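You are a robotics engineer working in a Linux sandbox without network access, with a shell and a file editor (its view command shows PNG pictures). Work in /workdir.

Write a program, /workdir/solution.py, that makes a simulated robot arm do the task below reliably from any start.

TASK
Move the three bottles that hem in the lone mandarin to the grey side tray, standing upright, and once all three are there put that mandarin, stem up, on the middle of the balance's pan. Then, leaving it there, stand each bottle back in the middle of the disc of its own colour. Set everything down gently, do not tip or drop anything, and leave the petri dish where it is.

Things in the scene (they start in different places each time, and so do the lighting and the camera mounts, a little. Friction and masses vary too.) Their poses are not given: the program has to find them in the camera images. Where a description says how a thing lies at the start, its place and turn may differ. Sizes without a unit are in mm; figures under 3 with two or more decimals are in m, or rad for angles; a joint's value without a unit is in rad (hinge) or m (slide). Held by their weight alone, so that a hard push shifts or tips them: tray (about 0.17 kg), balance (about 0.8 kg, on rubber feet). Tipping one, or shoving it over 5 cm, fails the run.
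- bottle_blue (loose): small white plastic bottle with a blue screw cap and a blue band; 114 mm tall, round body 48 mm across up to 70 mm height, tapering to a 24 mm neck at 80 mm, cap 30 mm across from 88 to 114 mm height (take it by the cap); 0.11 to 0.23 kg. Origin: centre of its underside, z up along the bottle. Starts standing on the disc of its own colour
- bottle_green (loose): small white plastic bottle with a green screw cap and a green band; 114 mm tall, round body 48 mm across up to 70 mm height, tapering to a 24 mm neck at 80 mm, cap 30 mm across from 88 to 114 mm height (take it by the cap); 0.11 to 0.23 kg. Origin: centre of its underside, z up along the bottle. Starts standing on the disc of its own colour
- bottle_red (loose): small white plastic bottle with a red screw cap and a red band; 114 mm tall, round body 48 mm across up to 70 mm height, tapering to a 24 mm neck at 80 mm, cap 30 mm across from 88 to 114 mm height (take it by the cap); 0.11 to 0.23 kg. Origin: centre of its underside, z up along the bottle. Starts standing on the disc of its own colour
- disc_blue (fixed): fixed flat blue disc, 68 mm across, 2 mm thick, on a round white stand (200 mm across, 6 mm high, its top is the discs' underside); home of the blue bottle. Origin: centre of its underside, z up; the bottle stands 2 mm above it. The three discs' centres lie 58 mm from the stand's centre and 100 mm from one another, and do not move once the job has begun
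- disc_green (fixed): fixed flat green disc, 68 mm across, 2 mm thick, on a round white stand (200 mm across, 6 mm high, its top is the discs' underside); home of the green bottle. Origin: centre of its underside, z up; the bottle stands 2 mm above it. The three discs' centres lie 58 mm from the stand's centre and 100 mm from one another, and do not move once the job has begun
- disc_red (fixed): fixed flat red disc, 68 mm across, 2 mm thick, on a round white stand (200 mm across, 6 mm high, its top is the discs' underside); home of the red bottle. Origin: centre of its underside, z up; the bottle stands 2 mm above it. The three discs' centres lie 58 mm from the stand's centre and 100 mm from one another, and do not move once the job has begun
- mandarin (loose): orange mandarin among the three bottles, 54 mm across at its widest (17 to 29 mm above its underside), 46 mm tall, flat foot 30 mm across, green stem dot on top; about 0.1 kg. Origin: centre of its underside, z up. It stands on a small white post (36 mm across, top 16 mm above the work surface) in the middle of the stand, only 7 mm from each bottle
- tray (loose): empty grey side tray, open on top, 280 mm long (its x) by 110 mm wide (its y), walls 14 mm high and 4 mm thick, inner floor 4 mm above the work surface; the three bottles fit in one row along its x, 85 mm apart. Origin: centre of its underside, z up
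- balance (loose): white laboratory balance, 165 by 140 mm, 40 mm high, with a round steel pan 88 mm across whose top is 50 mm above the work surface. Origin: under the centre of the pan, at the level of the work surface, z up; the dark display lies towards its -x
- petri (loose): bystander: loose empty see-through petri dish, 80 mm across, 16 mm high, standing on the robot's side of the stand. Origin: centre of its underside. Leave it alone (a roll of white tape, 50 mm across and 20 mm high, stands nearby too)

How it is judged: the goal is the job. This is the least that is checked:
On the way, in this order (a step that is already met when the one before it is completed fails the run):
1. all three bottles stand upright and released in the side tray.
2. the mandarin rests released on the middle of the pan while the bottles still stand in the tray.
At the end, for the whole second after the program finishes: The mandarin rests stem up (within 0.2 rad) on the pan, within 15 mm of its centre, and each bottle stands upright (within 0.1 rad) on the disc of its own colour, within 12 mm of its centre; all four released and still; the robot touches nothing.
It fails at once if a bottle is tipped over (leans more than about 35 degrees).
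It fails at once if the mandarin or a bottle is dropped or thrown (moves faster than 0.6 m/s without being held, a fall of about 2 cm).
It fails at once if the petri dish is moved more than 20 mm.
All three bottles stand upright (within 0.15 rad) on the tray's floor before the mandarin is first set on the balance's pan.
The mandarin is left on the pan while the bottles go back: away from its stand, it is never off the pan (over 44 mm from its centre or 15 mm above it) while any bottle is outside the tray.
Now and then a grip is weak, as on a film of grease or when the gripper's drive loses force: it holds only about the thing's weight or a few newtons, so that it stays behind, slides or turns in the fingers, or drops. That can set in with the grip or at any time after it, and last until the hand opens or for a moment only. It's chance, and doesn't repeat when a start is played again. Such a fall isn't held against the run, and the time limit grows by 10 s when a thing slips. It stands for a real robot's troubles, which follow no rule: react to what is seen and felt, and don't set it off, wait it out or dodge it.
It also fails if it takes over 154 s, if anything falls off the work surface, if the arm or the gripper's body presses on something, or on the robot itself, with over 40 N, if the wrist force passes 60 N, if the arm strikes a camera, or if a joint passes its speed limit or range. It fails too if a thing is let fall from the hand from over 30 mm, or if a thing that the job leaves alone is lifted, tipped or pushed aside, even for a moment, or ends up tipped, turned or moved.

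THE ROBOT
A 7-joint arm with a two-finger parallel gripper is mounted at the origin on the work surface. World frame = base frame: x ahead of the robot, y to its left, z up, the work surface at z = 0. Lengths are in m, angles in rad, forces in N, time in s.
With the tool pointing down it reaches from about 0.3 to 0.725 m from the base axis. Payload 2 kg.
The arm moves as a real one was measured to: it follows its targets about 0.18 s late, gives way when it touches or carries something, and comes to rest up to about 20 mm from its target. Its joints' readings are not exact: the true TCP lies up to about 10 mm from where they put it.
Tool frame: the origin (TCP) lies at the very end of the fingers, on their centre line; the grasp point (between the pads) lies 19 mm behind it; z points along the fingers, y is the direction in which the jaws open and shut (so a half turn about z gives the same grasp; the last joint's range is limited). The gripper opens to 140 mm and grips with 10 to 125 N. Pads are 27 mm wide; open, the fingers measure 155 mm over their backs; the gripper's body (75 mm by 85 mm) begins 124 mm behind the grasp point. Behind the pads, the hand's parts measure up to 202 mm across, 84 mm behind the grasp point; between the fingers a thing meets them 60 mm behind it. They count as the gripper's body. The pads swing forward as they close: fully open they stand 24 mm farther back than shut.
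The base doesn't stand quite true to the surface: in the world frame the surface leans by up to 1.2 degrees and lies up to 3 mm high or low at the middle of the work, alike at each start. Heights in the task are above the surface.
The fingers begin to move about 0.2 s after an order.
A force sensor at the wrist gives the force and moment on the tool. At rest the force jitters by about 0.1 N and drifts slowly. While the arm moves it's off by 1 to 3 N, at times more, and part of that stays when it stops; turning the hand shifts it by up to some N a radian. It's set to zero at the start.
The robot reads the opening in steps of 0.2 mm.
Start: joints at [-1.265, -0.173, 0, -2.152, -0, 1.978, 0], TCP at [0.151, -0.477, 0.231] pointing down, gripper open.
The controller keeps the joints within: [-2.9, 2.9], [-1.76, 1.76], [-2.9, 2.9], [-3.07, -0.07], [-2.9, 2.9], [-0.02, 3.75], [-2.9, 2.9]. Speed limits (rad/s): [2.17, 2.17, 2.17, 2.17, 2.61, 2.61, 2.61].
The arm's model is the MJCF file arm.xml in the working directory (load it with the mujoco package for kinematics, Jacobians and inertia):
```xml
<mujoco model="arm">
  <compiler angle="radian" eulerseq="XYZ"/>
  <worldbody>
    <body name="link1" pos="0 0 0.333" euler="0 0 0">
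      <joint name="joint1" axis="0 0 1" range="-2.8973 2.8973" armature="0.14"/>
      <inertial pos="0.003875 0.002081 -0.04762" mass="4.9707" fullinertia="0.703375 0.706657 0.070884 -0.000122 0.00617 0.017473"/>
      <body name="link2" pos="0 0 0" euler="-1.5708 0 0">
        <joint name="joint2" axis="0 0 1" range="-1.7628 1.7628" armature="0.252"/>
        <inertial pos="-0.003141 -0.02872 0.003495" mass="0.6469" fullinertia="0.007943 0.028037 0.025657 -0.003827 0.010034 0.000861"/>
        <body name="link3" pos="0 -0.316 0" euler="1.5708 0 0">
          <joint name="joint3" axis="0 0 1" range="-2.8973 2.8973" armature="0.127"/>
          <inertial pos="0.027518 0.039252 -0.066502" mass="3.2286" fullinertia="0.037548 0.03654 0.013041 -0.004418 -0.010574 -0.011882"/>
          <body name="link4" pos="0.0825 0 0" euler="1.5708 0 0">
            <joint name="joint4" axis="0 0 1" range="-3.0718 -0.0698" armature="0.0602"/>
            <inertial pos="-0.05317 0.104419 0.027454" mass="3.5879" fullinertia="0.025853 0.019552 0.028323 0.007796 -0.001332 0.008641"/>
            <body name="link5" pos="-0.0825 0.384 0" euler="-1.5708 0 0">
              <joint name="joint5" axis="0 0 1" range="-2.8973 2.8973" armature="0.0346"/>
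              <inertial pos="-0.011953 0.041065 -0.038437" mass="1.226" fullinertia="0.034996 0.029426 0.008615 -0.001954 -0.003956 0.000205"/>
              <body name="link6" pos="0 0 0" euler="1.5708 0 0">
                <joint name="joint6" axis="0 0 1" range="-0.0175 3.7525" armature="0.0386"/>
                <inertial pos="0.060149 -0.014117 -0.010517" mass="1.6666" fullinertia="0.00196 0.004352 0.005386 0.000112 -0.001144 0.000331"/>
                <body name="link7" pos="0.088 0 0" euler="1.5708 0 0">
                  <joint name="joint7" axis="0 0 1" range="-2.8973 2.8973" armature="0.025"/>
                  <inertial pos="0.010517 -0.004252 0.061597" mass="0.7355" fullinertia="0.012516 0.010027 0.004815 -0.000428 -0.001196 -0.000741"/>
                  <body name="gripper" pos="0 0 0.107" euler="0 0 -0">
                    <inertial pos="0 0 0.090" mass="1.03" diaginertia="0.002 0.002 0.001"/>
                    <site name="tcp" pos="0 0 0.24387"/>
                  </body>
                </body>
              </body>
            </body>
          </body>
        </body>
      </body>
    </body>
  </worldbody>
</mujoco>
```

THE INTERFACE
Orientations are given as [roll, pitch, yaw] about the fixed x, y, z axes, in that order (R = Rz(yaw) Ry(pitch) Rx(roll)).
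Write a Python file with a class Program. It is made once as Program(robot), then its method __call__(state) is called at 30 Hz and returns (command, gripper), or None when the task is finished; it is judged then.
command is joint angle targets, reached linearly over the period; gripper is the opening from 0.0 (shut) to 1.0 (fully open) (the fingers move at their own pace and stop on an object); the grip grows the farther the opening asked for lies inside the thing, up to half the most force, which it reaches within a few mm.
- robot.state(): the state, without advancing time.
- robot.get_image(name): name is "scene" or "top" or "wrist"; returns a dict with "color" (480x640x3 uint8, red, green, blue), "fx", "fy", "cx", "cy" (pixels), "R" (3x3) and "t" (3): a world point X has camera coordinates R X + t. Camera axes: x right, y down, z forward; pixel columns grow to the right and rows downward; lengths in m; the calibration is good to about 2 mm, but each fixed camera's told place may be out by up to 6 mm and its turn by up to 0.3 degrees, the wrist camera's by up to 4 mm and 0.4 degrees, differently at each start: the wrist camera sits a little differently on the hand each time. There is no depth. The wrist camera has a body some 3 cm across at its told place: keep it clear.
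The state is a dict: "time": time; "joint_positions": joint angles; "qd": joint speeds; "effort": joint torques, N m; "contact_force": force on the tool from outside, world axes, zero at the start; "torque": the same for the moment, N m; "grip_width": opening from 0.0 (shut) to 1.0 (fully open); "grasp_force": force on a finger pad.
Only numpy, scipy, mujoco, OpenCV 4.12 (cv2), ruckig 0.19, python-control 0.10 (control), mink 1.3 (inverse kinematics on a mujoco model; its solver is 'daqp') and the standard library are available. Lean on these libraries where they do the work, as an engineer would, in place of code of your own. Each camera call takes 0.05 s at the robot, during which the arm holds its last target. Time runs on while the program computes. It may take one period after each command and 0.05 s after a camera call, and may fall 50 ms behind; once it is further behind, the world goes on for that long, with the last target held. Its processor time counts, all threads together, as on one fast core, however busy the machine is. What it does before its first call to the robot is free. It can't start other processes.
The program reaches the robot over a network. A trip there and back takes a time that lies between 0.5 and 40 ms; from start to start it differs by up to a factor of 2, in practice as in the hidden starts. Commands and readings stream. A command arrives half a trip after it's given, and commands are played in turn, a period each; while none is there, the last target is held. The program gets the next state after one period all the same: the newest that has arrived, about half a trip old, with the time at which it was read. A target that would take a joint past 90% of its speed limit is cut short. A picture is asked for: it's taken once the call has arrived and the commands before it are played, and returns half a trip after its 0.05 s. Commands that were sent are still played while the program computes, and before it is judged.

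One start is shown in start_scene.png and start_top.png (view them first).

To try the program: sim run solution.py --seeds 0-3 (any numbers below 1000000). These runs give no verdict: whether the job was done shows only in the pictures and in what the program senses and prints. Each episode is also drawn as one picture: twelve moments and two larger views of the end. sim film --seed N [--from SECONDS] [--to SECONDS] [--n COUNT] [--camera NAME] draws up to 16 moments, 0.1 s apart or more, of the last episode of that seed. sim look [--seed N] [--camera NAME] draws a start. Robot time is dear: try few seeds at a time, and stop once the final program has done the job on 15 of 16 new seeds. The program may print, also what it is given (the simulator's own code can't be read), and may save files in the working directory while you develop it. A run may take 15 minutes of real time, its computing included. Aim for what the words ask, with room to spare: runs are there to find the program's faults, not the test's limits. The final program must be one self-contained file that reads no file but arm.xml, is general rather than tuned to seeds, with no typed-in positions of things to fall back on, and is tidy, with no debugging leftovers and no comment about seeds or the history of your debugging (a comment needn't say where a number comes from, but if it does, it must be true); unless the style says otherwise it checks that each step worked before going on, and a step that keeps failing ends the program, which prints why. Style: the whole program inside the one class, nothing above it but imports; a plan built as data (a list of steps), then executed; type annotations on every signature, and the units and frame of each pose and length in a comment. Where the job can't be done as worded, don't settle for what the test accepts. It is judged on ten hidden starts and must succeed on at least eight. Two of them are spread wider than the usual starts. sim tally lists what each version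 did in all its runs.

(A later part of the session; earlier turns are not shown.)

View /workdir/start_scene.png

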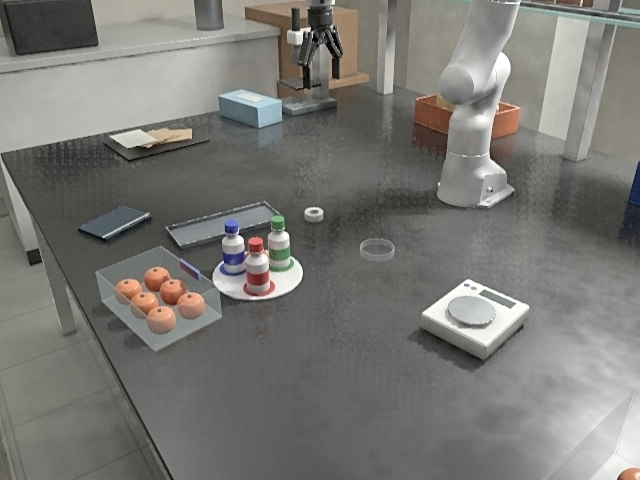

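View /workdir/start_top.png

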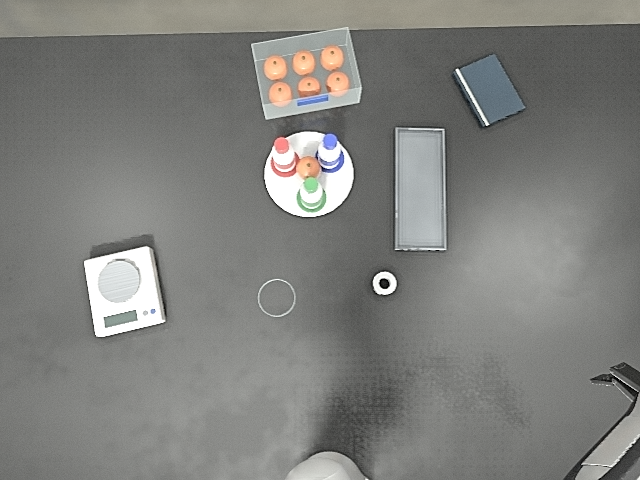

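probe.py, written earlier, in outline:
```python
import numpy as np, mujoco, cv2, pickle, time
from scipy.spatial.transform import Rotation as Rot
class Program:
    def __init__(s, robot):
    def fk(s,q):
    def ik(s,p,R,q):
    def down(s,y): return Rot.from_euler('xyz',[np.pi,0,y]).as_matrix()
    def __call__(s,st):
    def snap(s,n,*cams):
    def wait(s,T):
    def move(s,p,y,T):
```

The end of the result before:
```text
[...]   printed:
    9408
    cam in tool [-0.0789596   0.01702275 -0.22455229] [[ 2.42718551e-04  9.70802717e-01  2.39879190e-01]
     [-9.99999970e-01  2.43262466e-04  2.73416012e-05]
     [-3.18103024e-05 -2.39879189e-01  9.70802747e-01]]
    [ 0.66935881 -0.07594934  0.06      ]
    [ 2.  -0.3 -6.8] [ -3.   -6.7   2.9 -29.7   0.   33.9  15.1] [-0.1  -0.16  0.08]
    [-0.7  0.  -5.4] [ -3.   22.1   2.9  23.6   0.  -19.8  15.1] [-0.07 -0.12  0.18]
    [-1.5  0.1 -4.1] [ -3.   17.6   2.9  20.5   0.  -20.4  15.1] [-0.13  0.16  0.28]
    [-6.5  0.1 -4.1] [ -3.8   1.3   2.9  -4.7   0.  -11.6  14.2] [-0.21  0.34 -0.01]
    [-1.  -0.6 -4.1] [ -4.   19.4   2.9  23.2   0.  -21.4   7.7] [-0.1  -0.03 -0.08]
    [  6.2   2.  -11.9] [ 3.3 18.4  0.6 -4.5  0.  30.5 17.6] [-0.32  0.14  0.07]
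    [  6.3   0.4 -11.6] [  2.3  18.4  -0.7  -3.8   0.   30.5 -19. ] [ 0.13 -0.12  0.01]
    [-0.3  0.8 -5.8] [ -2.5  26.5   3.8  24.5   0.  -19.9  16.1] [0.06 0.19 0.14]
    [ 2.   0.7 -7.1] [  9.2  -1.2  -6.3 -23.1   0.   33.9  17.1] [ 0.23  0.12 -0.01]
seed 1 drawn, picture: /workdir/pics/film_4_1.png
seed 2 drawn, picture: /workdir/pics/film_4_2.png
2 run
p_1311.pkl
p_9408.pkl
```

```bash
cd /workdir; cat > v.py <<'E'
import pickle,numpy as np,cv2,sys
log,ims=pickle.load(open('d/p_1311.pkl','rb'))
w=[i[2]['color'][...,::-1] for i in ims if i[1]=='wrist']
print(len(w))
cv2.imwrite('m.png',np.vstack([np.hstack(w[0:3]),np.hstack(w[3:6])]))
cv2.imwrite('m2.png',np.vstack([np.hstack(w[6:9]),np.hstack(w[11:14])]))
try:
    import matplotlib; matplotlib.use('Agg'); import matplotlib.pyplot as P
    t=np.array([l['time'] for l in log]); q=np.array([l['joint_positions'] for l in log]); c=np.array([l['cmd'] for l in log])
    f,a=P.subplots(9,1,figsize=(18,18))
    for j in range(7):
        a[j].plot(t,(q[:,j]-np.interp(t-.18,t,c[:,j]))*1e3); a[j].twinx().plot(t,c[:,j],'r',t,q[:,j],'g');a[j].grid()
    a[7].plot(t,[l['contact_force'] for l in log]);a[8].plot(t,[l['grip_width'] for l in log],t,[l['g'] for l in log])
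    P.tight_layout();P.savefig('m3.png')
except ImportError: print('no mpl')
E
python v.py
```

View /workdir/m.png

View /workdir/m2.png

```text
15
```

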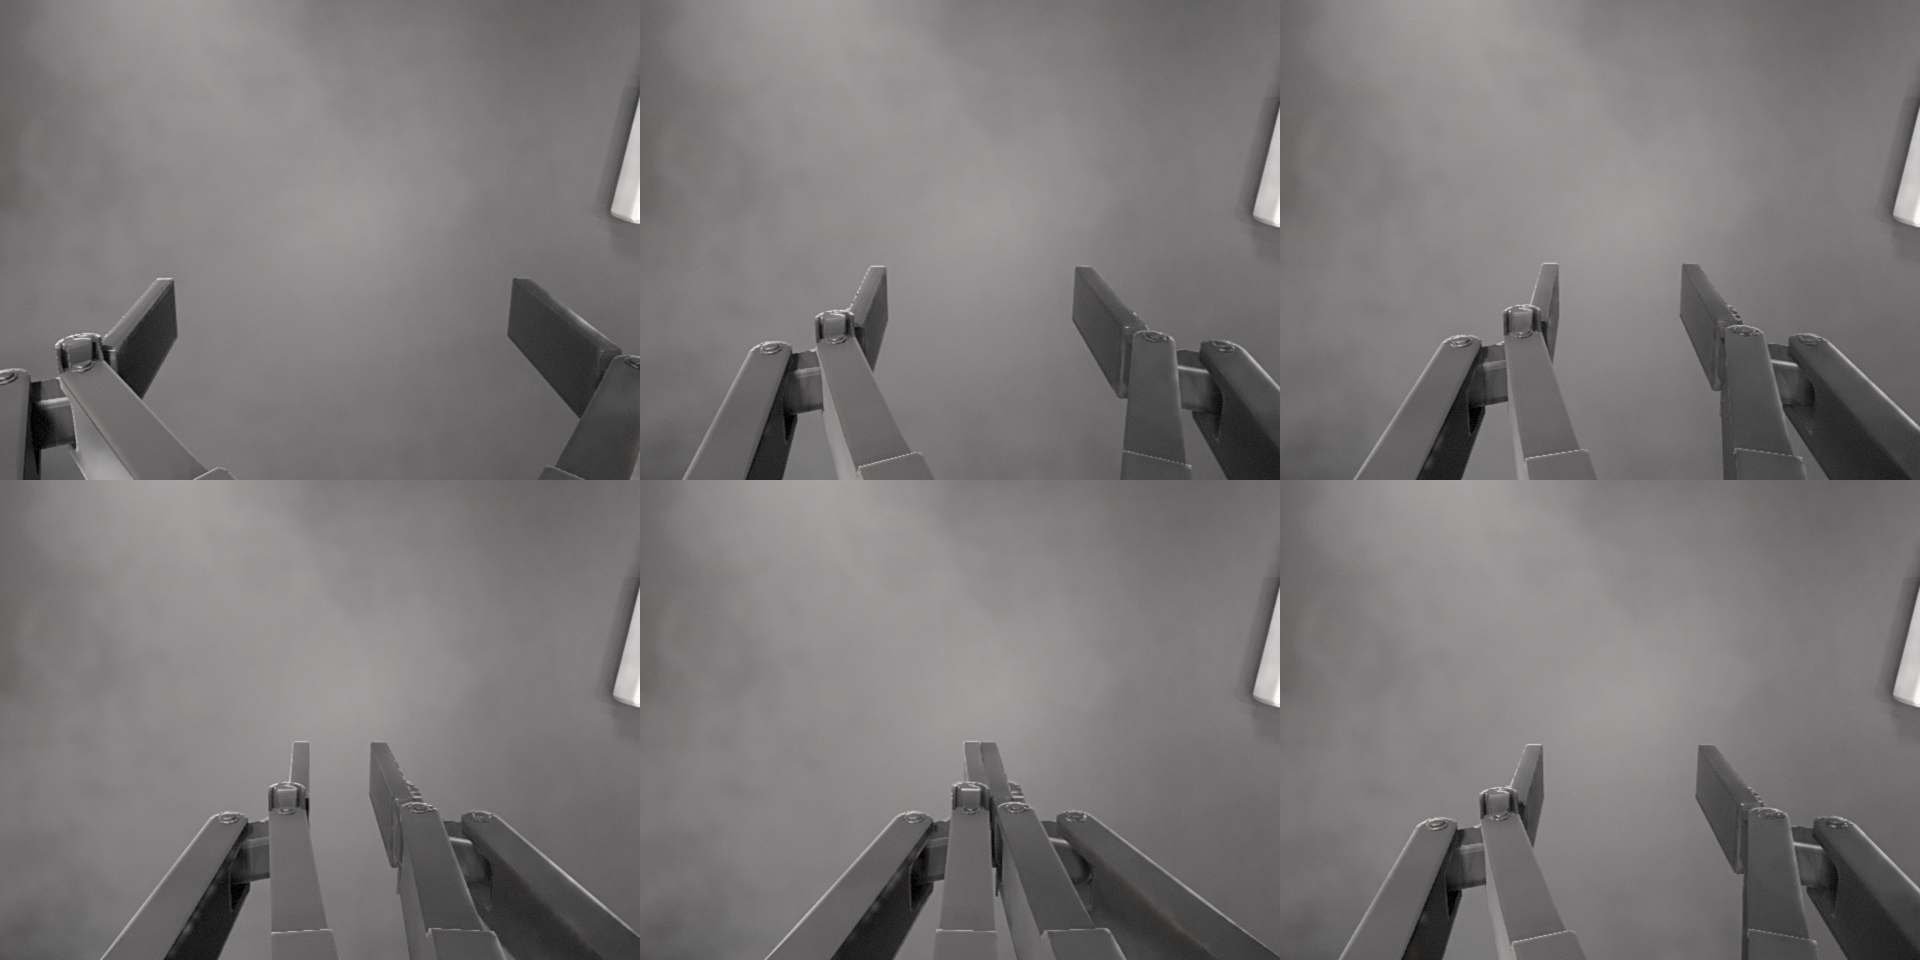

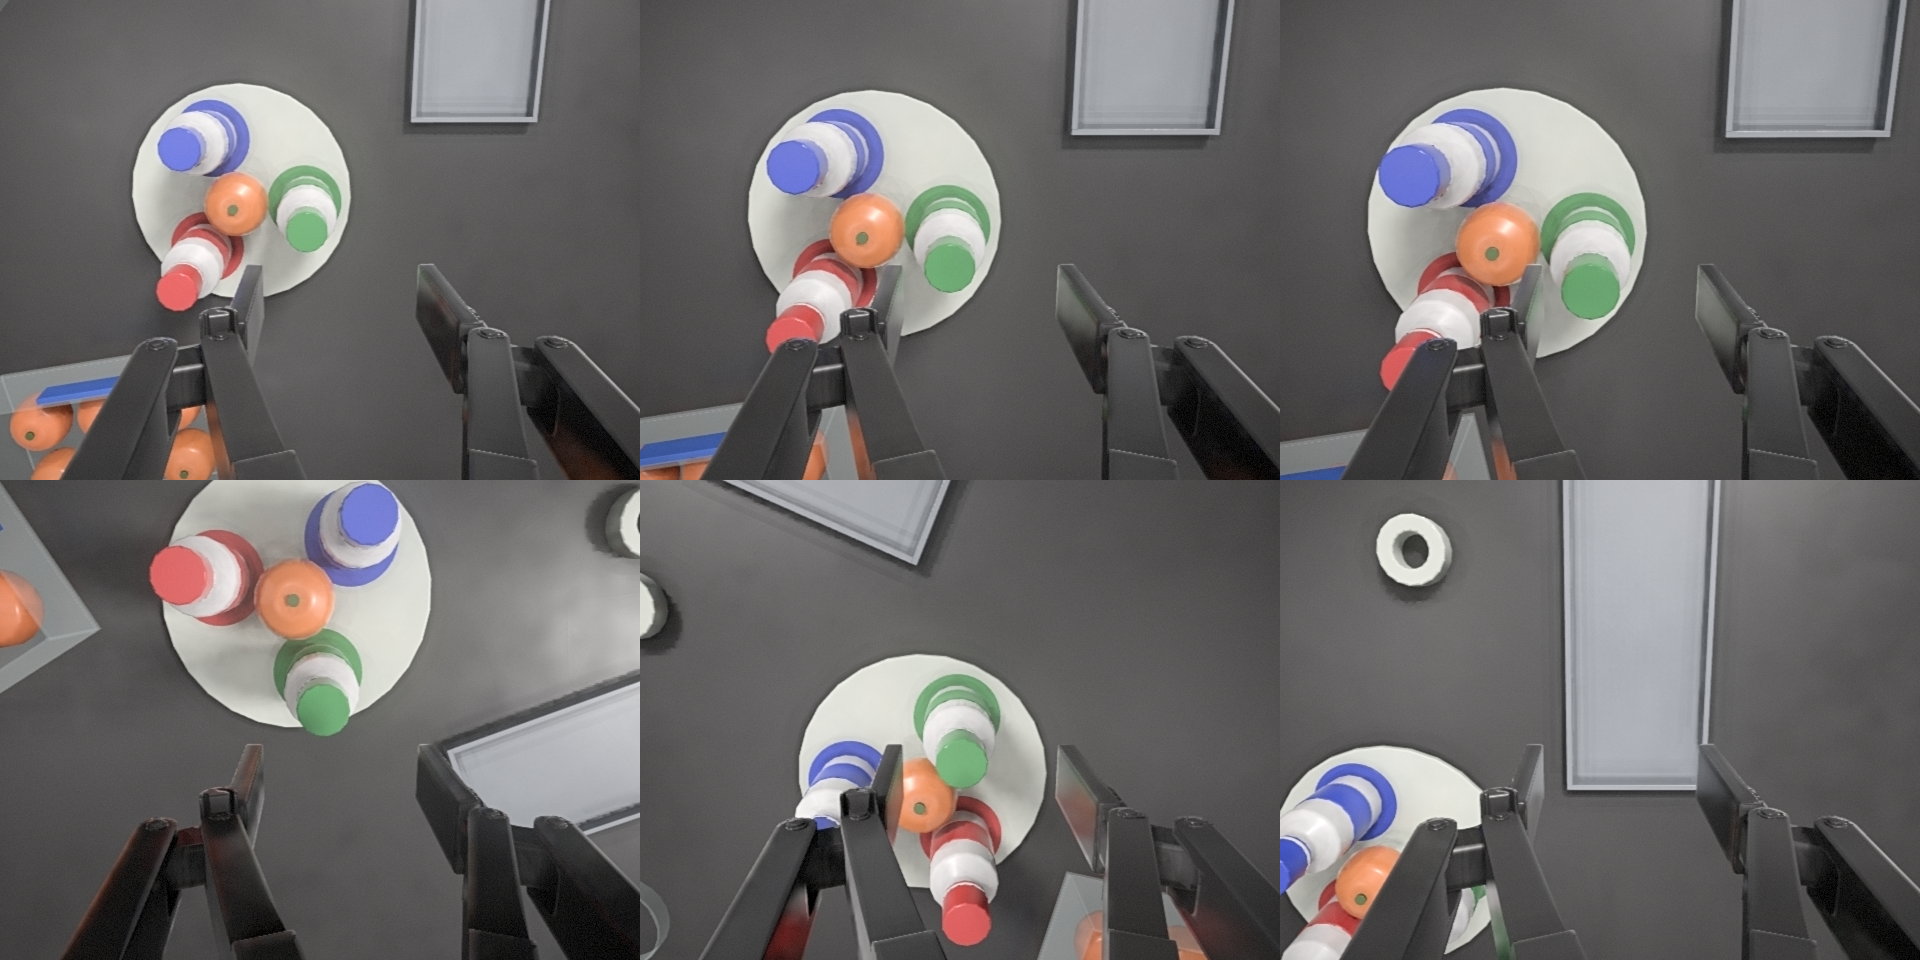

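View /workdir/m3.png

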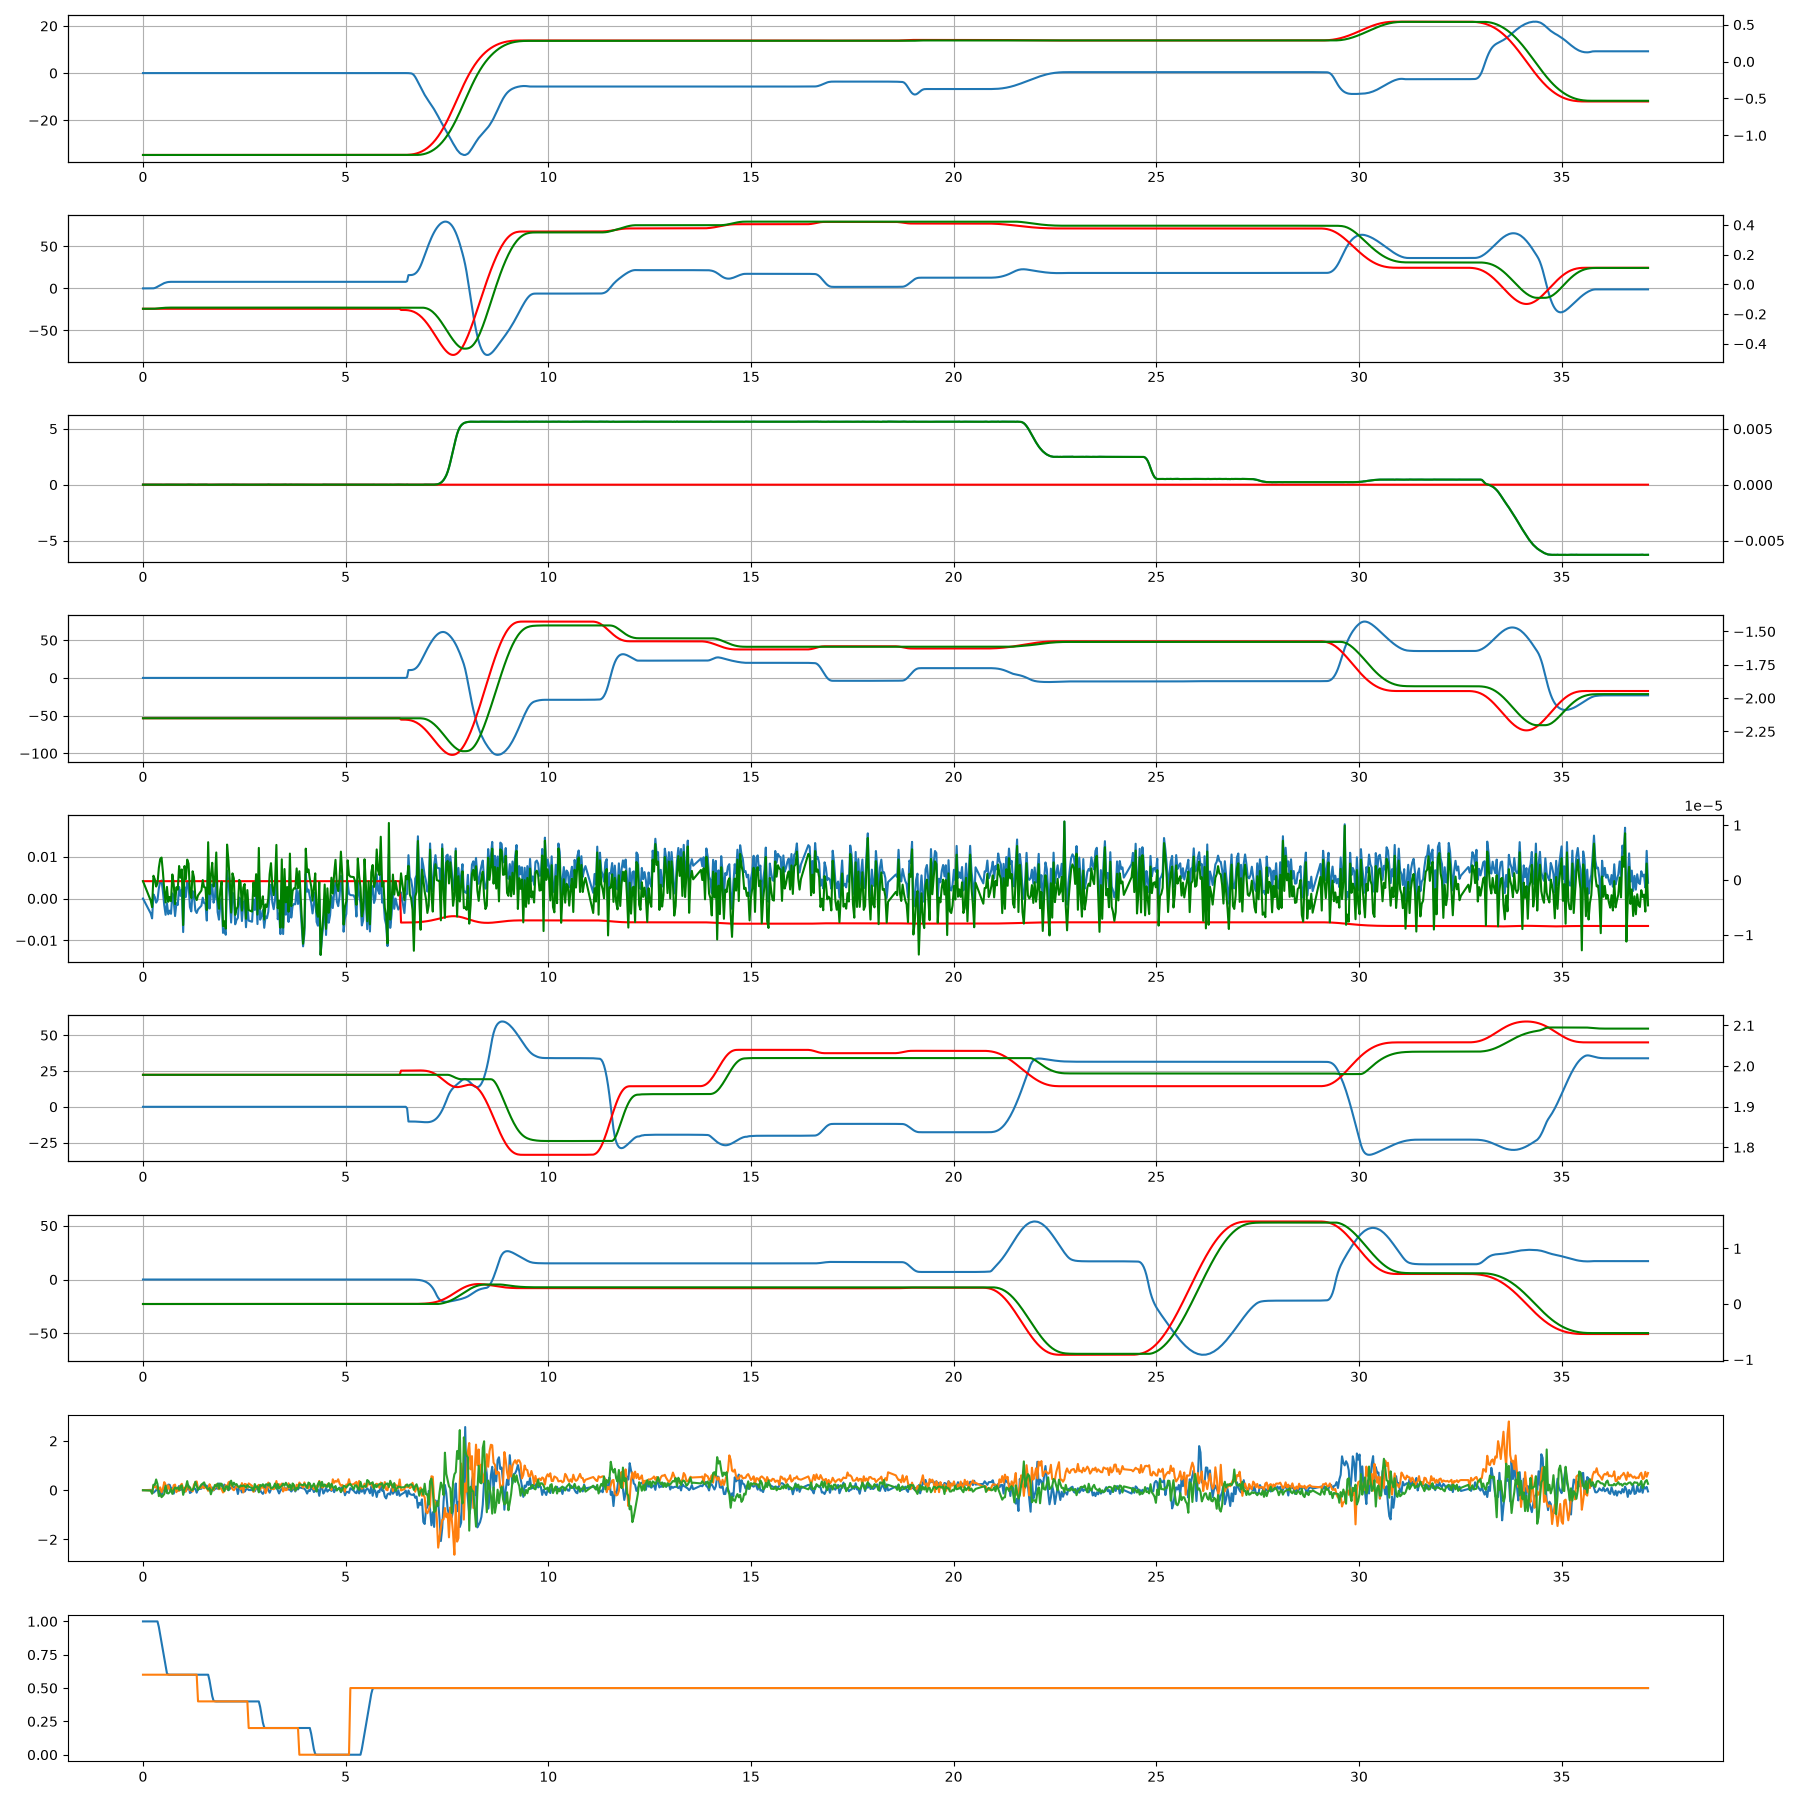

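```bash
cd /workdir; cat > idn.py <<'E'
import pickle,numpy as np,mujoco
from scipy.optimize import least_squares
import matplotlib; matplotlib.use('Agg'); import matplotlib.pyplot as P
np.set_printoptions(precision=3,suppress=True,linewidth=160)
m=mujoco.MjModel.from_xml_path('arm.xml'); d=mujoco.MjData(m)
for f in ('1311','9408'):
    log,ims=pickle.load(open(f'd/p_{f}.pkl','rb'))
    t=np.array([l['time'] for l in log]); A=lambda k:np.array([l[k] for l in log])
    q,c,qd,ef=A('joint_positions'),A('cmd'),A('qd'),A('effort')
    print(np.diff(t)[:50], [ (i[3]['time']) for i in ims[:5]])
    qdd=np.gradient(qd,t+np.arange(len(t))*1e-6,axis=0)
    G=[];Js=[];Ms=[];Jf=[]
    for a,b in zip(q,qd):
        d.qpos[:]=a;d.qvel[:]=b;mujoco.mj_forward(m,d);G.append(d.qfrc_bias.copy());J=np.zeros((6,7));mujoco.mj_jacBody(m,d,J[:3],J[3:],m.body('gripper').id);Js.append(J)
        M=np.zeros((7,7))
        for j in range(7): mujoco.mj_mulM(m,d,M[j],np.eye(7)[j])
        Ms.append(M)
    G=np.array(G);Js=np.array(Js);tau=ef-G;Ms=np.array(Ms)
    def mod(x):
        e=np.stack([np.interp(t-x[18],t,c[:,j]) for j in range(7)],1)-q
        K=np.einsum('nij,i,nik->njk',Js,np.repeat(x[14:16],3),Js)+np.diag(x[:7]);D=np.einsum('nij,i,nik->njk',Js,np.repeat(x[16:18],3),Js)+np.diag(x[7:14])
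        return np.einsum('njk,nk->nj',K,e)-np.einsum('njk,nk->nj',D,qd)+x[19:26]
    x0=np.r_[40,30,50,25,35,25,10,4,6,5,5,3,2,1,400,15,37,2,.05,np.zeros(7)]
    r=least_squares(lambda x:np.r_[(mod(x)-tau)[10:].ravel(),.01*(x-x0)],x0,loss='soft_l1',f_scale=.2);print(r.x,np.std(mod(r.x)-tau,0))
fg,a=P.subplots(7,2,figsize=(18,18));mo=mod(r.x);ma=np.einsum('njk,nk->nj',Ms,qdd)
for j in range(7):
    a[j,0].plot(t,tau[:,j],t,mo[:,j]);a[j,1].plot(qd[:,j],(mo-ma-r.x[19:])[:,j],'.');a[j,1].grid()
P.tight_layout();P.savefig('m3.png')
E
python idn.py
```

View /workdir/m3.png

```text
[0.192 0.033 0.033 0.033 0.033 0.033 0.033 0.033 0.033 0.033 0.033 0.033 0.033 0.033 0.033 0.033 0.033 0.033 0.033 0.033 0.033 0.033 0.033 0.033 0.033 0.033
 0.033 0.033 0.033 0.033 0.033 0.033 0.033 0.033 0.033 0.033 0.083 0.033 0.033 0.033 0.033 0.033 0.033 0.033 0.033 0.033 0.033 0.033 0.033 0.033] [0.05, 0.1083, 0.1583, 1.4083, 2.6583]
[ 23.214  27.831  79.187  22.903  35.227  25.519  10.191   3.029   6.876 -34.132   4.982  -2.896   2.698   1.177 392.322  13.574  44.076   2.079   0.073
  -0.143   0.339   0.013   0.007   0.004   0.01   -0.066] [0.26  0.127 0.225 0.101 0.045 0.059 0.062]
[0.192 0.033 0.033 0.033 0.033 0.033 0.033 0.033 0.033 0.033 0.033 0.033 0.033 0.033 0.033 0.033 0.033 0.033 0.033 0.033 0.033 0.033 0.033 0.033 0.033 0.033
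 0.033 0.033 0.033 0.033 0.033 0.033 0.033 0.033 0.033 0.033 0.083 0.033 0.033 0.033 0.033 0.033 0.033 0.033 0.033 0.033 0.033 0.033 0.033 0.033] [0.05, 0.1083, 0.1583, 1.4083, 2.6667]
[ 36.462  27.753  71.966  23.209  35.066  25.704  10.783   4.632   6.654 -12.976   5.086  -3.205   2.511   1.199 392.813  13.304  41.662   1.987   0.079
   0.024   0.357   0.102   0.015   0.008   0.013  -0.066] [0.2   0.123 0.186 0.091 0.045 0.056 0.053]
```

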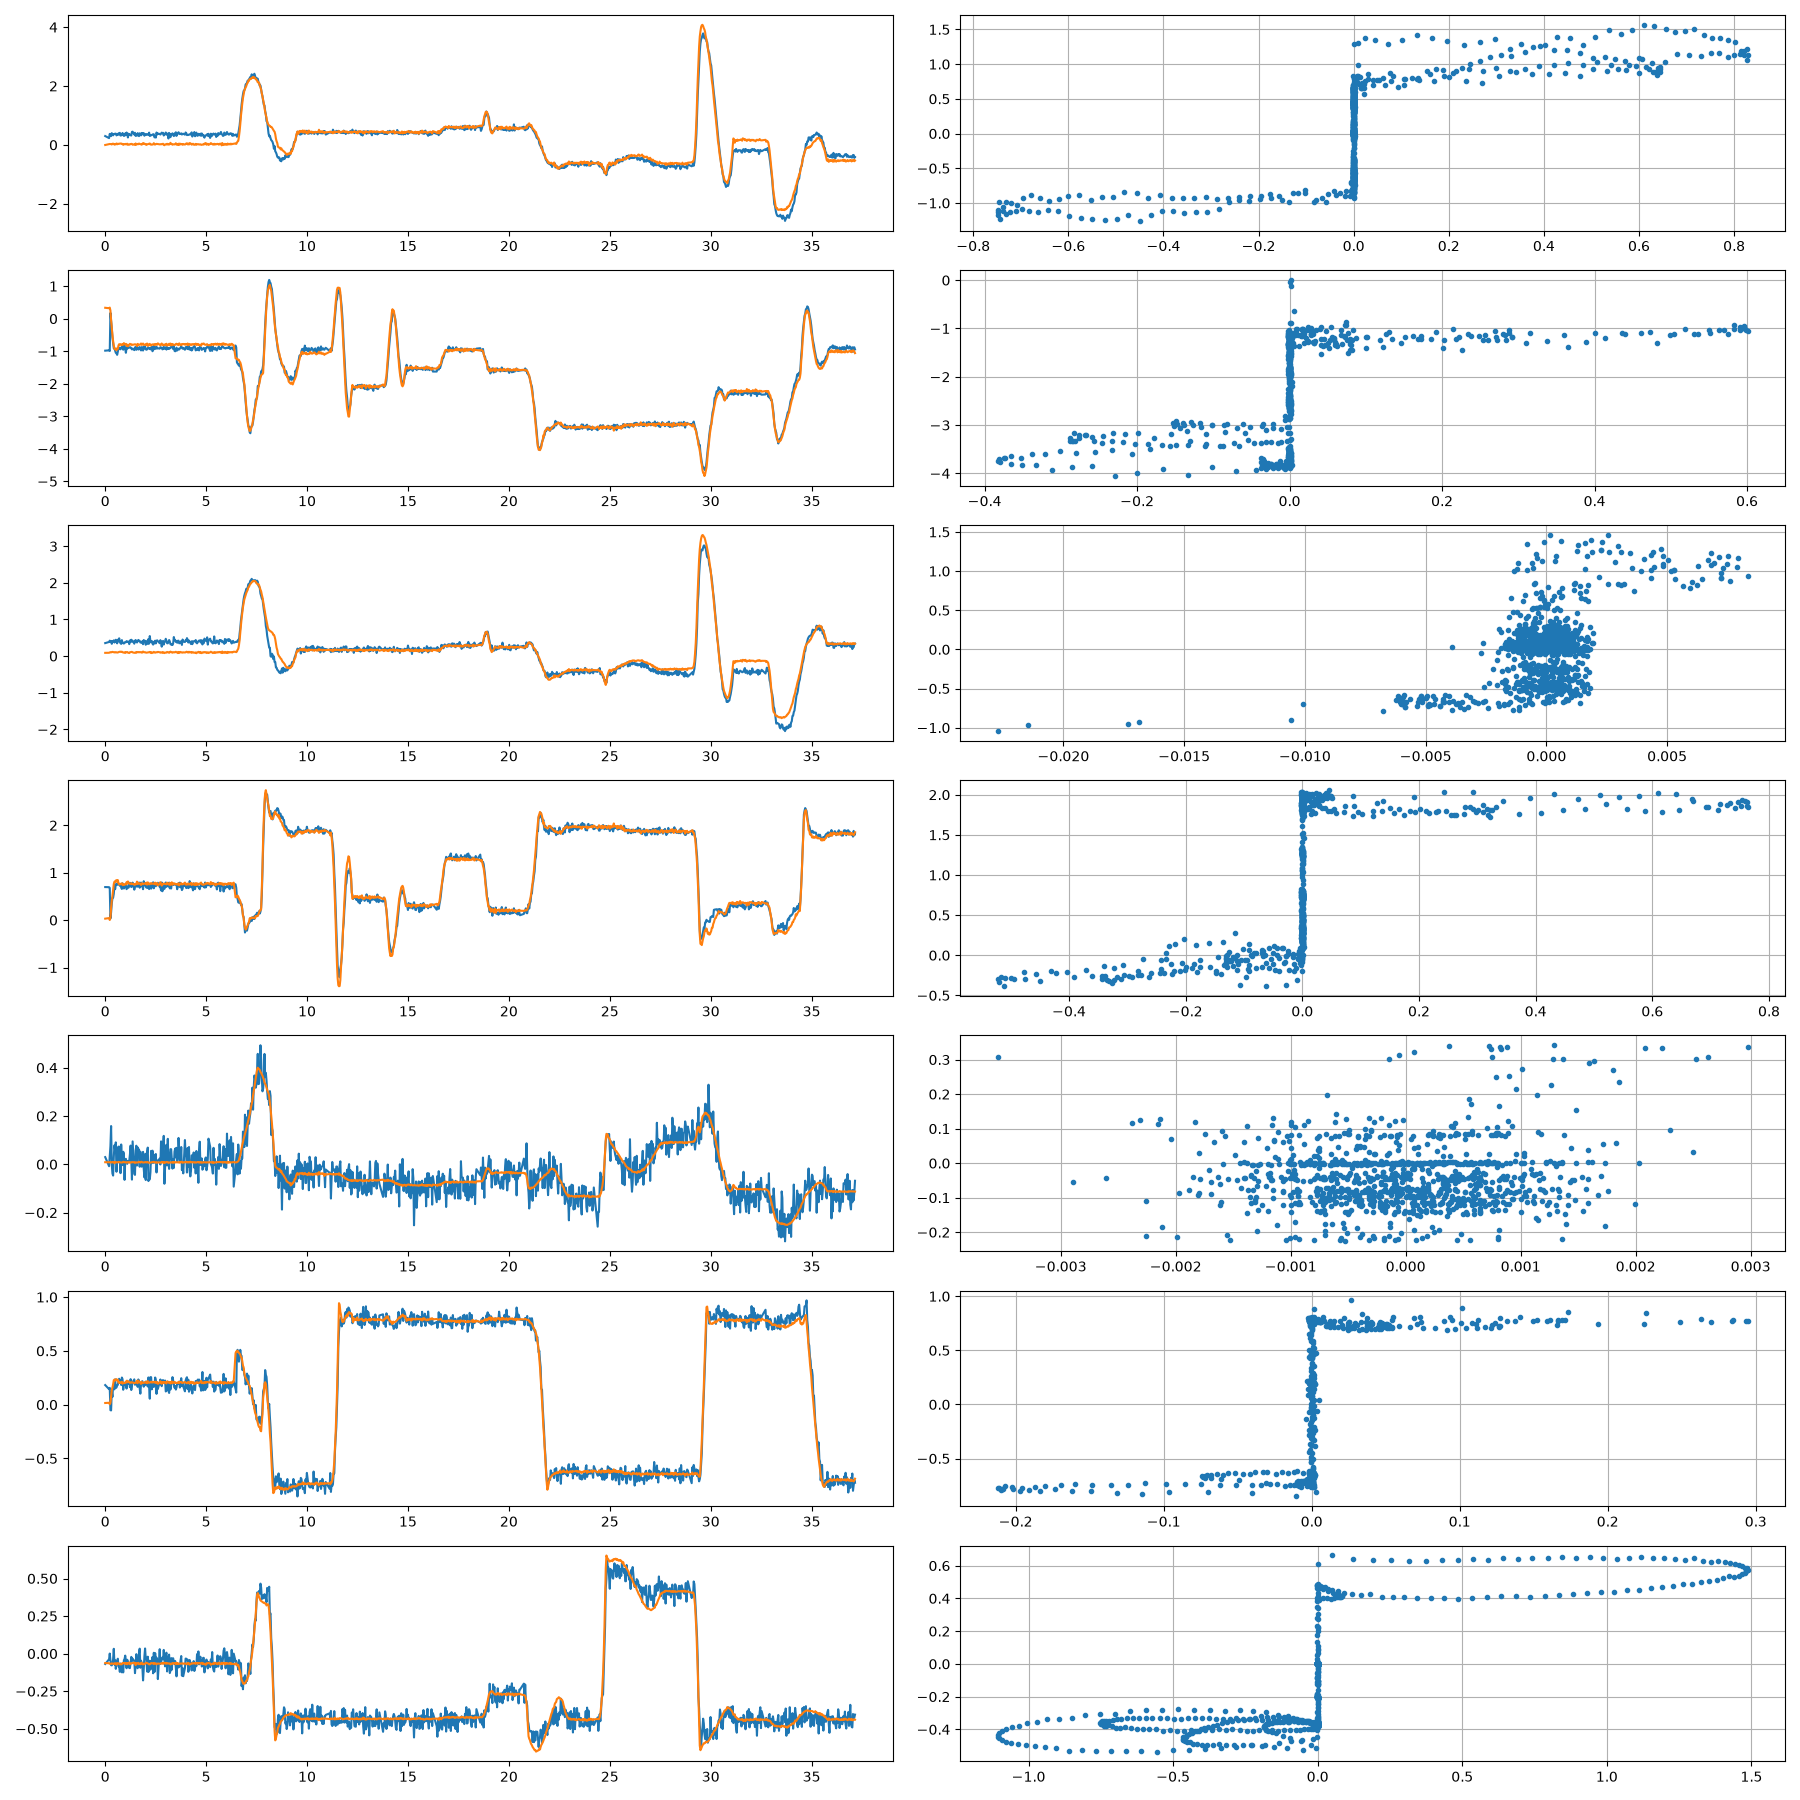

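```bash
cd /workdir; cat > ctl.py <<'E'
import numpy as np,mujoco,itertools
from probe import Program as P0
np.set_printoptions(precision=2,suppress=True,linewidth=160)
KQ=np.array([40,30,50,25,35,25,10.]);KX=np.repeat([400.,15],3);DQ=np.array([4,6.5,5,5,3,2.4,1.1]);DX=np.repeat([40.,2],3)
FR=np.array([.85,1.1,.85,1.0,.7,.73,.42]);B=np.array([0,-2.1,0,.9,0,0,0])
def jac(m,d):
    J=np.zeros((6,7));mujoco.mj_jacBody(m,d,J[:3],J[3:],m.body('gripper').id);return J
def sim(kp,ki,eps,fc,kd,fs=1,delay=.06,load=0,LAG=2.3,plot=False):
    k=P0(None);m=mujoco.MjModel.from_xml_path('arm.xml');m.dof_frictionloss[:]=FR*fs;m.opt.timestep=1/480;m.dof_solimp[:,:2]=[.999,.9999];m.dof_solref[:,0]=.005;m.opt.integrator=3;m.opt.gravity[:]=0;d=mujoco.MjData(m)
    p=np.array([.6,0,.15]);q=k.ik(p,k.down(0),np.array([0,.3,0,-1.8,0,2,0.]));d.qpos[:]=q
    ref=[];ends=[]
    for g,T in [([.6,0,.15],.5),([.65,.1,.15],1.5),([.652,.097,.095],1),([.652,.097,.125],.8),([.5,.3,.125],3),([.5,.3,.09],2),([.5,.3,.15],.8),([.6,-.1,.15],2.2),([.603,-.1,.15],.4)]:
        n=int(T*30)
        for i in range(1,n+16):
            u=min(i/n,1);u=u**3*(10-15*u+6*u*u);q=k.ik(p+(np.array(g)-p)*u,k.down(0),q);ref.append(q)
        p=np.array(g);ends.append(len(ref)-1)
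    ref=np.array(ref);cm=[ref[0]]*2;I=np.zeros(7);E=[];hist=[d.qpos.copy()]*2;hv=[np.zeros(7)]*2;R=[];M=np.zeros((7,7))
    at=lambda x:np.array([np.interp(x,np.arange(len(ref)),ref[:,j]) for j in range(7)])
    for i in range(len(ref)):
        qm=hist[-1];r=ref[i];v=(r-ref[max(i-1,0)])*30;a=(r-2*ref[max(i-1,0)]+ref[max(i-2,0)])*900
        e=at(i-LAG)-qm; ev=(at(i-LAG+.5)-at(i-LAG-.5))*30-hv[-1]
        k.fk(r);J=jac(k.m,k.d);K=np.diag(KQ)+J.T@(KX[:,None]*J);D=np.diag(DQ)+J.T@(DX[:,None]*J)
        mujoco.mj_forward(k.m,k.d)
        for j in range(7): mujoco.mj_mulM(k.m,k.d,M[j],np.eye(7)[j])
        I+=ki*K@e/30
        tau=D@v+M@a+fc*FR*np.tanh(v/.01+(e+.06*ev)/eps)+B+I+kd*D@ev
        cm.append(r+kp*e+np.linalg.solve(K,tau));c=np.array(cm[-8:])
        for s in range(16):
            x=len(c)-2+(s+1)/16-(delay-.033)*30;u=np.array([np.interp(x,np.arange(len(c)),c[:,j]) for j in range(7)])
            mujoco.mj_step1(m,d);J=jac(m,d)
            d.qfrc_applied[:]=KQ*(u-d.qpos)+J.T@(KX*(J@(u-d.qpos)))-DQ*d.qvel-J.T@(DX*(J@d.qvel))-B-J[2]*load
            mujoco.mj_step2(m,d)
        hist.append(d.qpos.copy());hv.append(d.qvel.copy())
        E.append((k.fk(d.qpos)[0]-k.fk(at(i+1-LAG))[0])*1e3);R.append(np.abs(e).max()*1e3)
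    E=np.array(E);n=np.linalg.norm(E,axis=1);ends=np.array(ends[1:])
    return np.array([n[30:].max(),n[30:].mean(),n[ends-7].mean(),n[ends].max(),np.mean([np.ptp(E[e-6:e+1],axis=0).max() for e in ends])])
def f(c): return c,[sim(*c),sim(*c,fs=1.3,load=2,delay=.045),sim(*c,fs=.75,delay=.09)]
if __name__=='__main__':
    from multiprocessing import Pool
    for c,r in Pool(4).imap(f,list(itertools.product([.5,1.2],[1.5,3.5],[.002,.006],[.7,.9],[0,.4]))): print(c,*r)
E
time OMP_NUM_THREADS=1 python ctl.py
```

```bash
cd /workdir; cat > ba.py <<'E'
import pickle,numpy as np,cv2
from probe import Program as P0
from scipy.optimize import least_squares
from scipy.spatial.transform import Rotation as Rot
np.set_printoptions(precision=2,suppress=True,linewidth=160)
k=P0(None)
A=np.linspace(0,2*np.pi,32,endpoint=False);N=np.c_[np.cos(A),np.sin(A)]
A2=np.linspace(0,2*np.pi,48,endpoint=False);C=np.c_[np.cos(A2),np.sin(A2)]
cap=np.vstack([np.c_[C*.015,np.full(48,z)] for z in (0,-.026)])
def mask(im,c):
    h=cv2.cvtColor(im,cv2.COLOR_RGB2HSV);H=h[...,0].astype(int);c0={'r':0,'g':63,'b':116}[c]
    return ((np.abs((H-c0+90)%180-90)<(6 if c=='r' else 20))&(h[...,1]>(45 if c=='g' else 65))&(h[...,2]>40)).astype(np.uint8)
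def proj(im,X,off=np.zeros(6)):
    Y=X@im['R'].T+im['t'];Y=Y+np.cross(off[3:],Y)+off[:3];return Y[:,:2]/Y[:,2:]*im['fx']+[im['cx'],im['cy']]
for f in ('1311','9408'):
    log,ims=pickle.load(open(f'd/p_{f}.pkl','rb'))
    W=[i for i in ims if i[1]=='wrist' and i[0]=='m'][:7];obs=[];X0={}
    for n,(_,_,im,st) in enumerate(W):
        for ci,c in enumerate('rgb'):
            for ct in cv2.findContours(mask(im['color'],c),cv2.RETR_LIST,cv2.CHAIN_APPROX_NONE)[0]:
                a=cv2.contourArea(ct)
                if a<600 or a/cv2.contourArea(cv2.convexHull(ct))<.94 or a>5000:continue
                s=(ct[:,0]@N.T).max(0)+.4
                r=least_squares(lambda x:(proj(im,cap+x)@N.T).max(0)-s,[*k.fk(st['joint_positions'])[0][:2],.12],loss='soft_l1',x_scale=.001)
                if r.fun.std()<1 and abs(r.x[2]-.12)<.03: print(n,c,r.x*1e3,r.fun.std());obs.append((im,ci,s,n));X0[ci]=r.x
    def res(x): return np.concatenate([(proj(im,cap+x[3*ci:3*ci+3],x[9:15])@N.T).max(0)-s+x[15] for im,ci,s,n in obs]+[x[9:12]/.002,x[12:15]/.003])
    r=least_squares(res,np.r_[X0[0],X0[1],X0[2],np.zeros(7)],x_scale=.001,loss='soft_l1');print(r.x[:9].reshape(3,3)*1e3,r.x[9:15]*1e3,r.x[15])
    for o,e in zip(obs,r.fun[:-6].reshape(-1,32)):print(o[3],o[1],e@N/16,round(e.mean(),2))
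E
python ba.py
```

```text
(0.5, 1.5, 0.002, 0.7, 0) [3.18 1.14 1.16 1.5  0.14] [4.49 1.92 1.81 2.35 0.24] [3.98 0.9  0.72 1.31 0.04]
(0.5, 1.5, 0.002, 0.7, 0.4) [2.72 1.1  1.21 1.58 0.14] [4.43 1.89 1.93 2.47 0.3 ] [3.48 0.82 0.63 1.06 0.02]
(0.5, 1.5, 0.002, 0.9, 0) [2.53 1.03 1.1  1.53 0.08] [4.34 1.71 1.69 2.31 0.19] [3.22 0.75 0.54 0.84 0.09]
(0.5, 1.5, 0.002, 0.9, 0.4) [2.49 0.98 1.07 1.6  0.07] [4.29 1.67 1.77 2.4  0.25] [2.55 0.69 0.49 0.91 0.  ]
(0.5, 1.5, 0.006, 0.7, 0) [3.75 1.3  1.45 1.99 0.13] [4.66 2.13 2.17 2.76 0.29] [4.01 0.96 0.76 1.08 0.01]
(0.5, 1.5, 0.006, 0.7, 0.4) [3.28 1.26 1.47 2.07 0.14] [4.5  2.09 2.26 2.87 0.31] [3.48 0.87 0.7  1.1  0.01]
(0.5, 1.5, 0.006, 0.9, 0) [2.64 1.13 1.31 2.04 0.09] [4.37 1.94 2.13 2.79 0.23] [3.22 0.92 0.77 1.21 0.01]
(0.5, 1.5, 0.006, 0.9, 0.4) [2.59 1.07 1.25 2.09 0.08] [4.33 1.89 2.16 2.89 0.25] [2.54 0.87 0.79 1.28 0.01]
(0.5, 3.5, 0.002, 0.7, 0) [3.48 1.01 0.78 0.98 0.16] [4.34 1.53 0.97 1.18 0.17] [4.28 0.88 0.71 1.03 0.18]
(0.5, 3.5, 0.002, 0.7, 0.4) [3.05 0.94 0.81 0.76 0.15] [4.02 1.43 0.98 1.16 0.21] [3.89 0.77 0.54 1.06 0.04]
(0.5, 3.5, 0.002, 0.9, 0) [2.72 0.92 0.86 1.06 0.12] [4.44 1.39 1.03 1.2  0.15] [4.11 0.79 0.7  0.8  0.26]
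(0.5, 3.5, 0.002, 0.9, 0.4) [2.27 0.88 0.93 1.06 0.14] [3.82 1.33 1.08 1.29 0.18] [2.98 0.68 0.49 0.67 0.05]
(0.5, 3.5, 0.006, 0.7, 0) [3.87 1.2  1.14 1.28 0.26] [4.93 1.72 1.32 1.21 0.34] [4.42 0.96 0.75 1.72 0.09]
(0.5, 3.5, 0.006, 0.7, 0.4) [3.47 1.1  1.12 1.02 0.27] [4.41 1.61 1.3  1.52 0.36] [3.99 0.81 0.58 1.   0.05]
(0.5, 3.5, 0.006, 0.9, 0) [2.94 1.07 1.23 1.41 0.25] [4.26 1.65 1.57 1.55 0.36] [4.14 0.91 0.72 1.77 0.05]
(0.5, 3.5, 0.006, 0.9, 0.4) [2.59 1.01 1.19 1.32 0.17] [4.03 1.53 1.49 1.64 0.37] [3.11 0.79 0.61 0.79 0.06]
(1.2, 1.5, 0.002, 0.7, 0) [2.54 0.95 1.   1.3  0.09] [3.32 1.53 1.58 2.04 0.14] [3.88 0.81 0.59 0.9  0.07]
(1.2, 1.5, 0.002, 0.7, 0.4) [2.29 0.91 1.06 1.34 0.06] [3.01 1.48 1.62 2.05 0.13] [3.34 0.63 0.4  0.76 0.02]
(1.2, 1.5, 0.002, 0.9, 0) [2.13 0.85 0.92 1.25 0.04] [3.13 1.37 1.44 1.95 0.09] [3.21 0.68 0.49 0.74 0.04]
(1.2, 1.5, 0.002, 0.9, 0.4) [1.82 0.81 0.94 1.31 0.03] [2.96 1.33 1.48 1.95 0.11] [2.56 0.54 0.38 0.6  0.  ]
(1.2, 1.5, 0.006, 0.7, 0) [3.16 1.07 1.24 1.6  0.09] [3.89 1.7  1.9  2.33 0.18] [4.05 0.85 0.74 1.01 0.04]
(1.2, 1.5, 0.006, 0.7, 0.4) [2.82 1.02 1.29 1.66 0.06] [3.47 1.64 1.92 2.36 0.17] [3.45 0.7  0.54 0.94 0.02]
(1.2, 1.5, 0.006, 0.9, 0) [2.34 0.95 1.14 1.66 0.03] [3.17 1.55 1.84 2.3  0.15] [3.22 0.82 0.75 1.11 0.03]
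(1.2, 1.5, 0.006, 0.9, 0.4) [1.94 0.9  1.12 1.67 0.03] [2.96 1.5  1.82 2.37 0.13] [2.65 0.65 0.52 0.81 0.  ]
(1.2, 3.5, 0.002, 0.7, 0) [2.86 0.88 0.7  0.92 0.09] [3.57 1.27 1.   1.17 0.16] [4.27 1.   0.49 1.57 0.24]
(1.2, 3.5, 0.002, 0.7, 0.4) [2.7  0.82 0.81 1.   0.1 ] [3.15 1.21 1.04 1.27 0.13] [3.73 0.64 0.33 0.55 0.01]
(1.2, 3.5, 0.002, 0.9, 0) [2.34 0.79 0.74 0.88 0.07] [3.08 1.15 1.01 1.16 0.12] [3.96 0.75 0.48 0.73 0.13]
(1.2, 3.5, 0.002, 0.9, 0.4) [2.06 0.76 0.85 0.97 0.08] [2.64 1.11 1.07 1.23 0.13] [2.79 0.56 0.38 0.75 0.02]
(1.2, 3.5, 0.006, 0.7, 0) [3.37 0.99 0.91 1.09 0.14] [4.11 1.44 1.32 1.68 0.22] [4.53 0.99 0.84 0.87 0.18]
(1.2, 3.5, 0.006, 0.7, 0.4) [3.09 0.95 1.09 1.33 0.17] [3.65 1.38 1.37 1.57 0.27] [3.9  0.7  0.46 0.58 0.04]
(1.2, 3.5, 0.006, 0.9, 0) [2.79 0.9  0.99 1.27 0.14] [3.53 1.34 1.39 1.65 0.19] [4.06 0.94 0.64 0.83 0.08]
(1.2, 3.5, 0.006, 0.9, 0.4) [2.52 0.86 1.1  1.32 0.15] [3.1  1.29 1.46 1.6  0.27] [3.04 0.66 0.45 1.   0.02]

real	0m12.024s
user	0m44.958s
sys	0m0.219s
```

```text
0 r [696.61  73.94 119.61] 0.9706886592048022
5 r [696.94  80.45 115.14] 0.8688050933611408
5 b [588.1   89.54 101.23] 0.9613427064376167
Traceback (most recent call last):
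  File "/workdir/ba.py", line 27, in <module>
    r=least_squares(res,np.r_[X0[0],X0[1],X0[2],np.zeros(7)],x_scale=.001,loss='soft_l1');print(r.x[:9].reshape(3,3)*1e3,r.x[9:15]*1e3,r.x[15])
                                    ~~^^^
KeyError: 1
```

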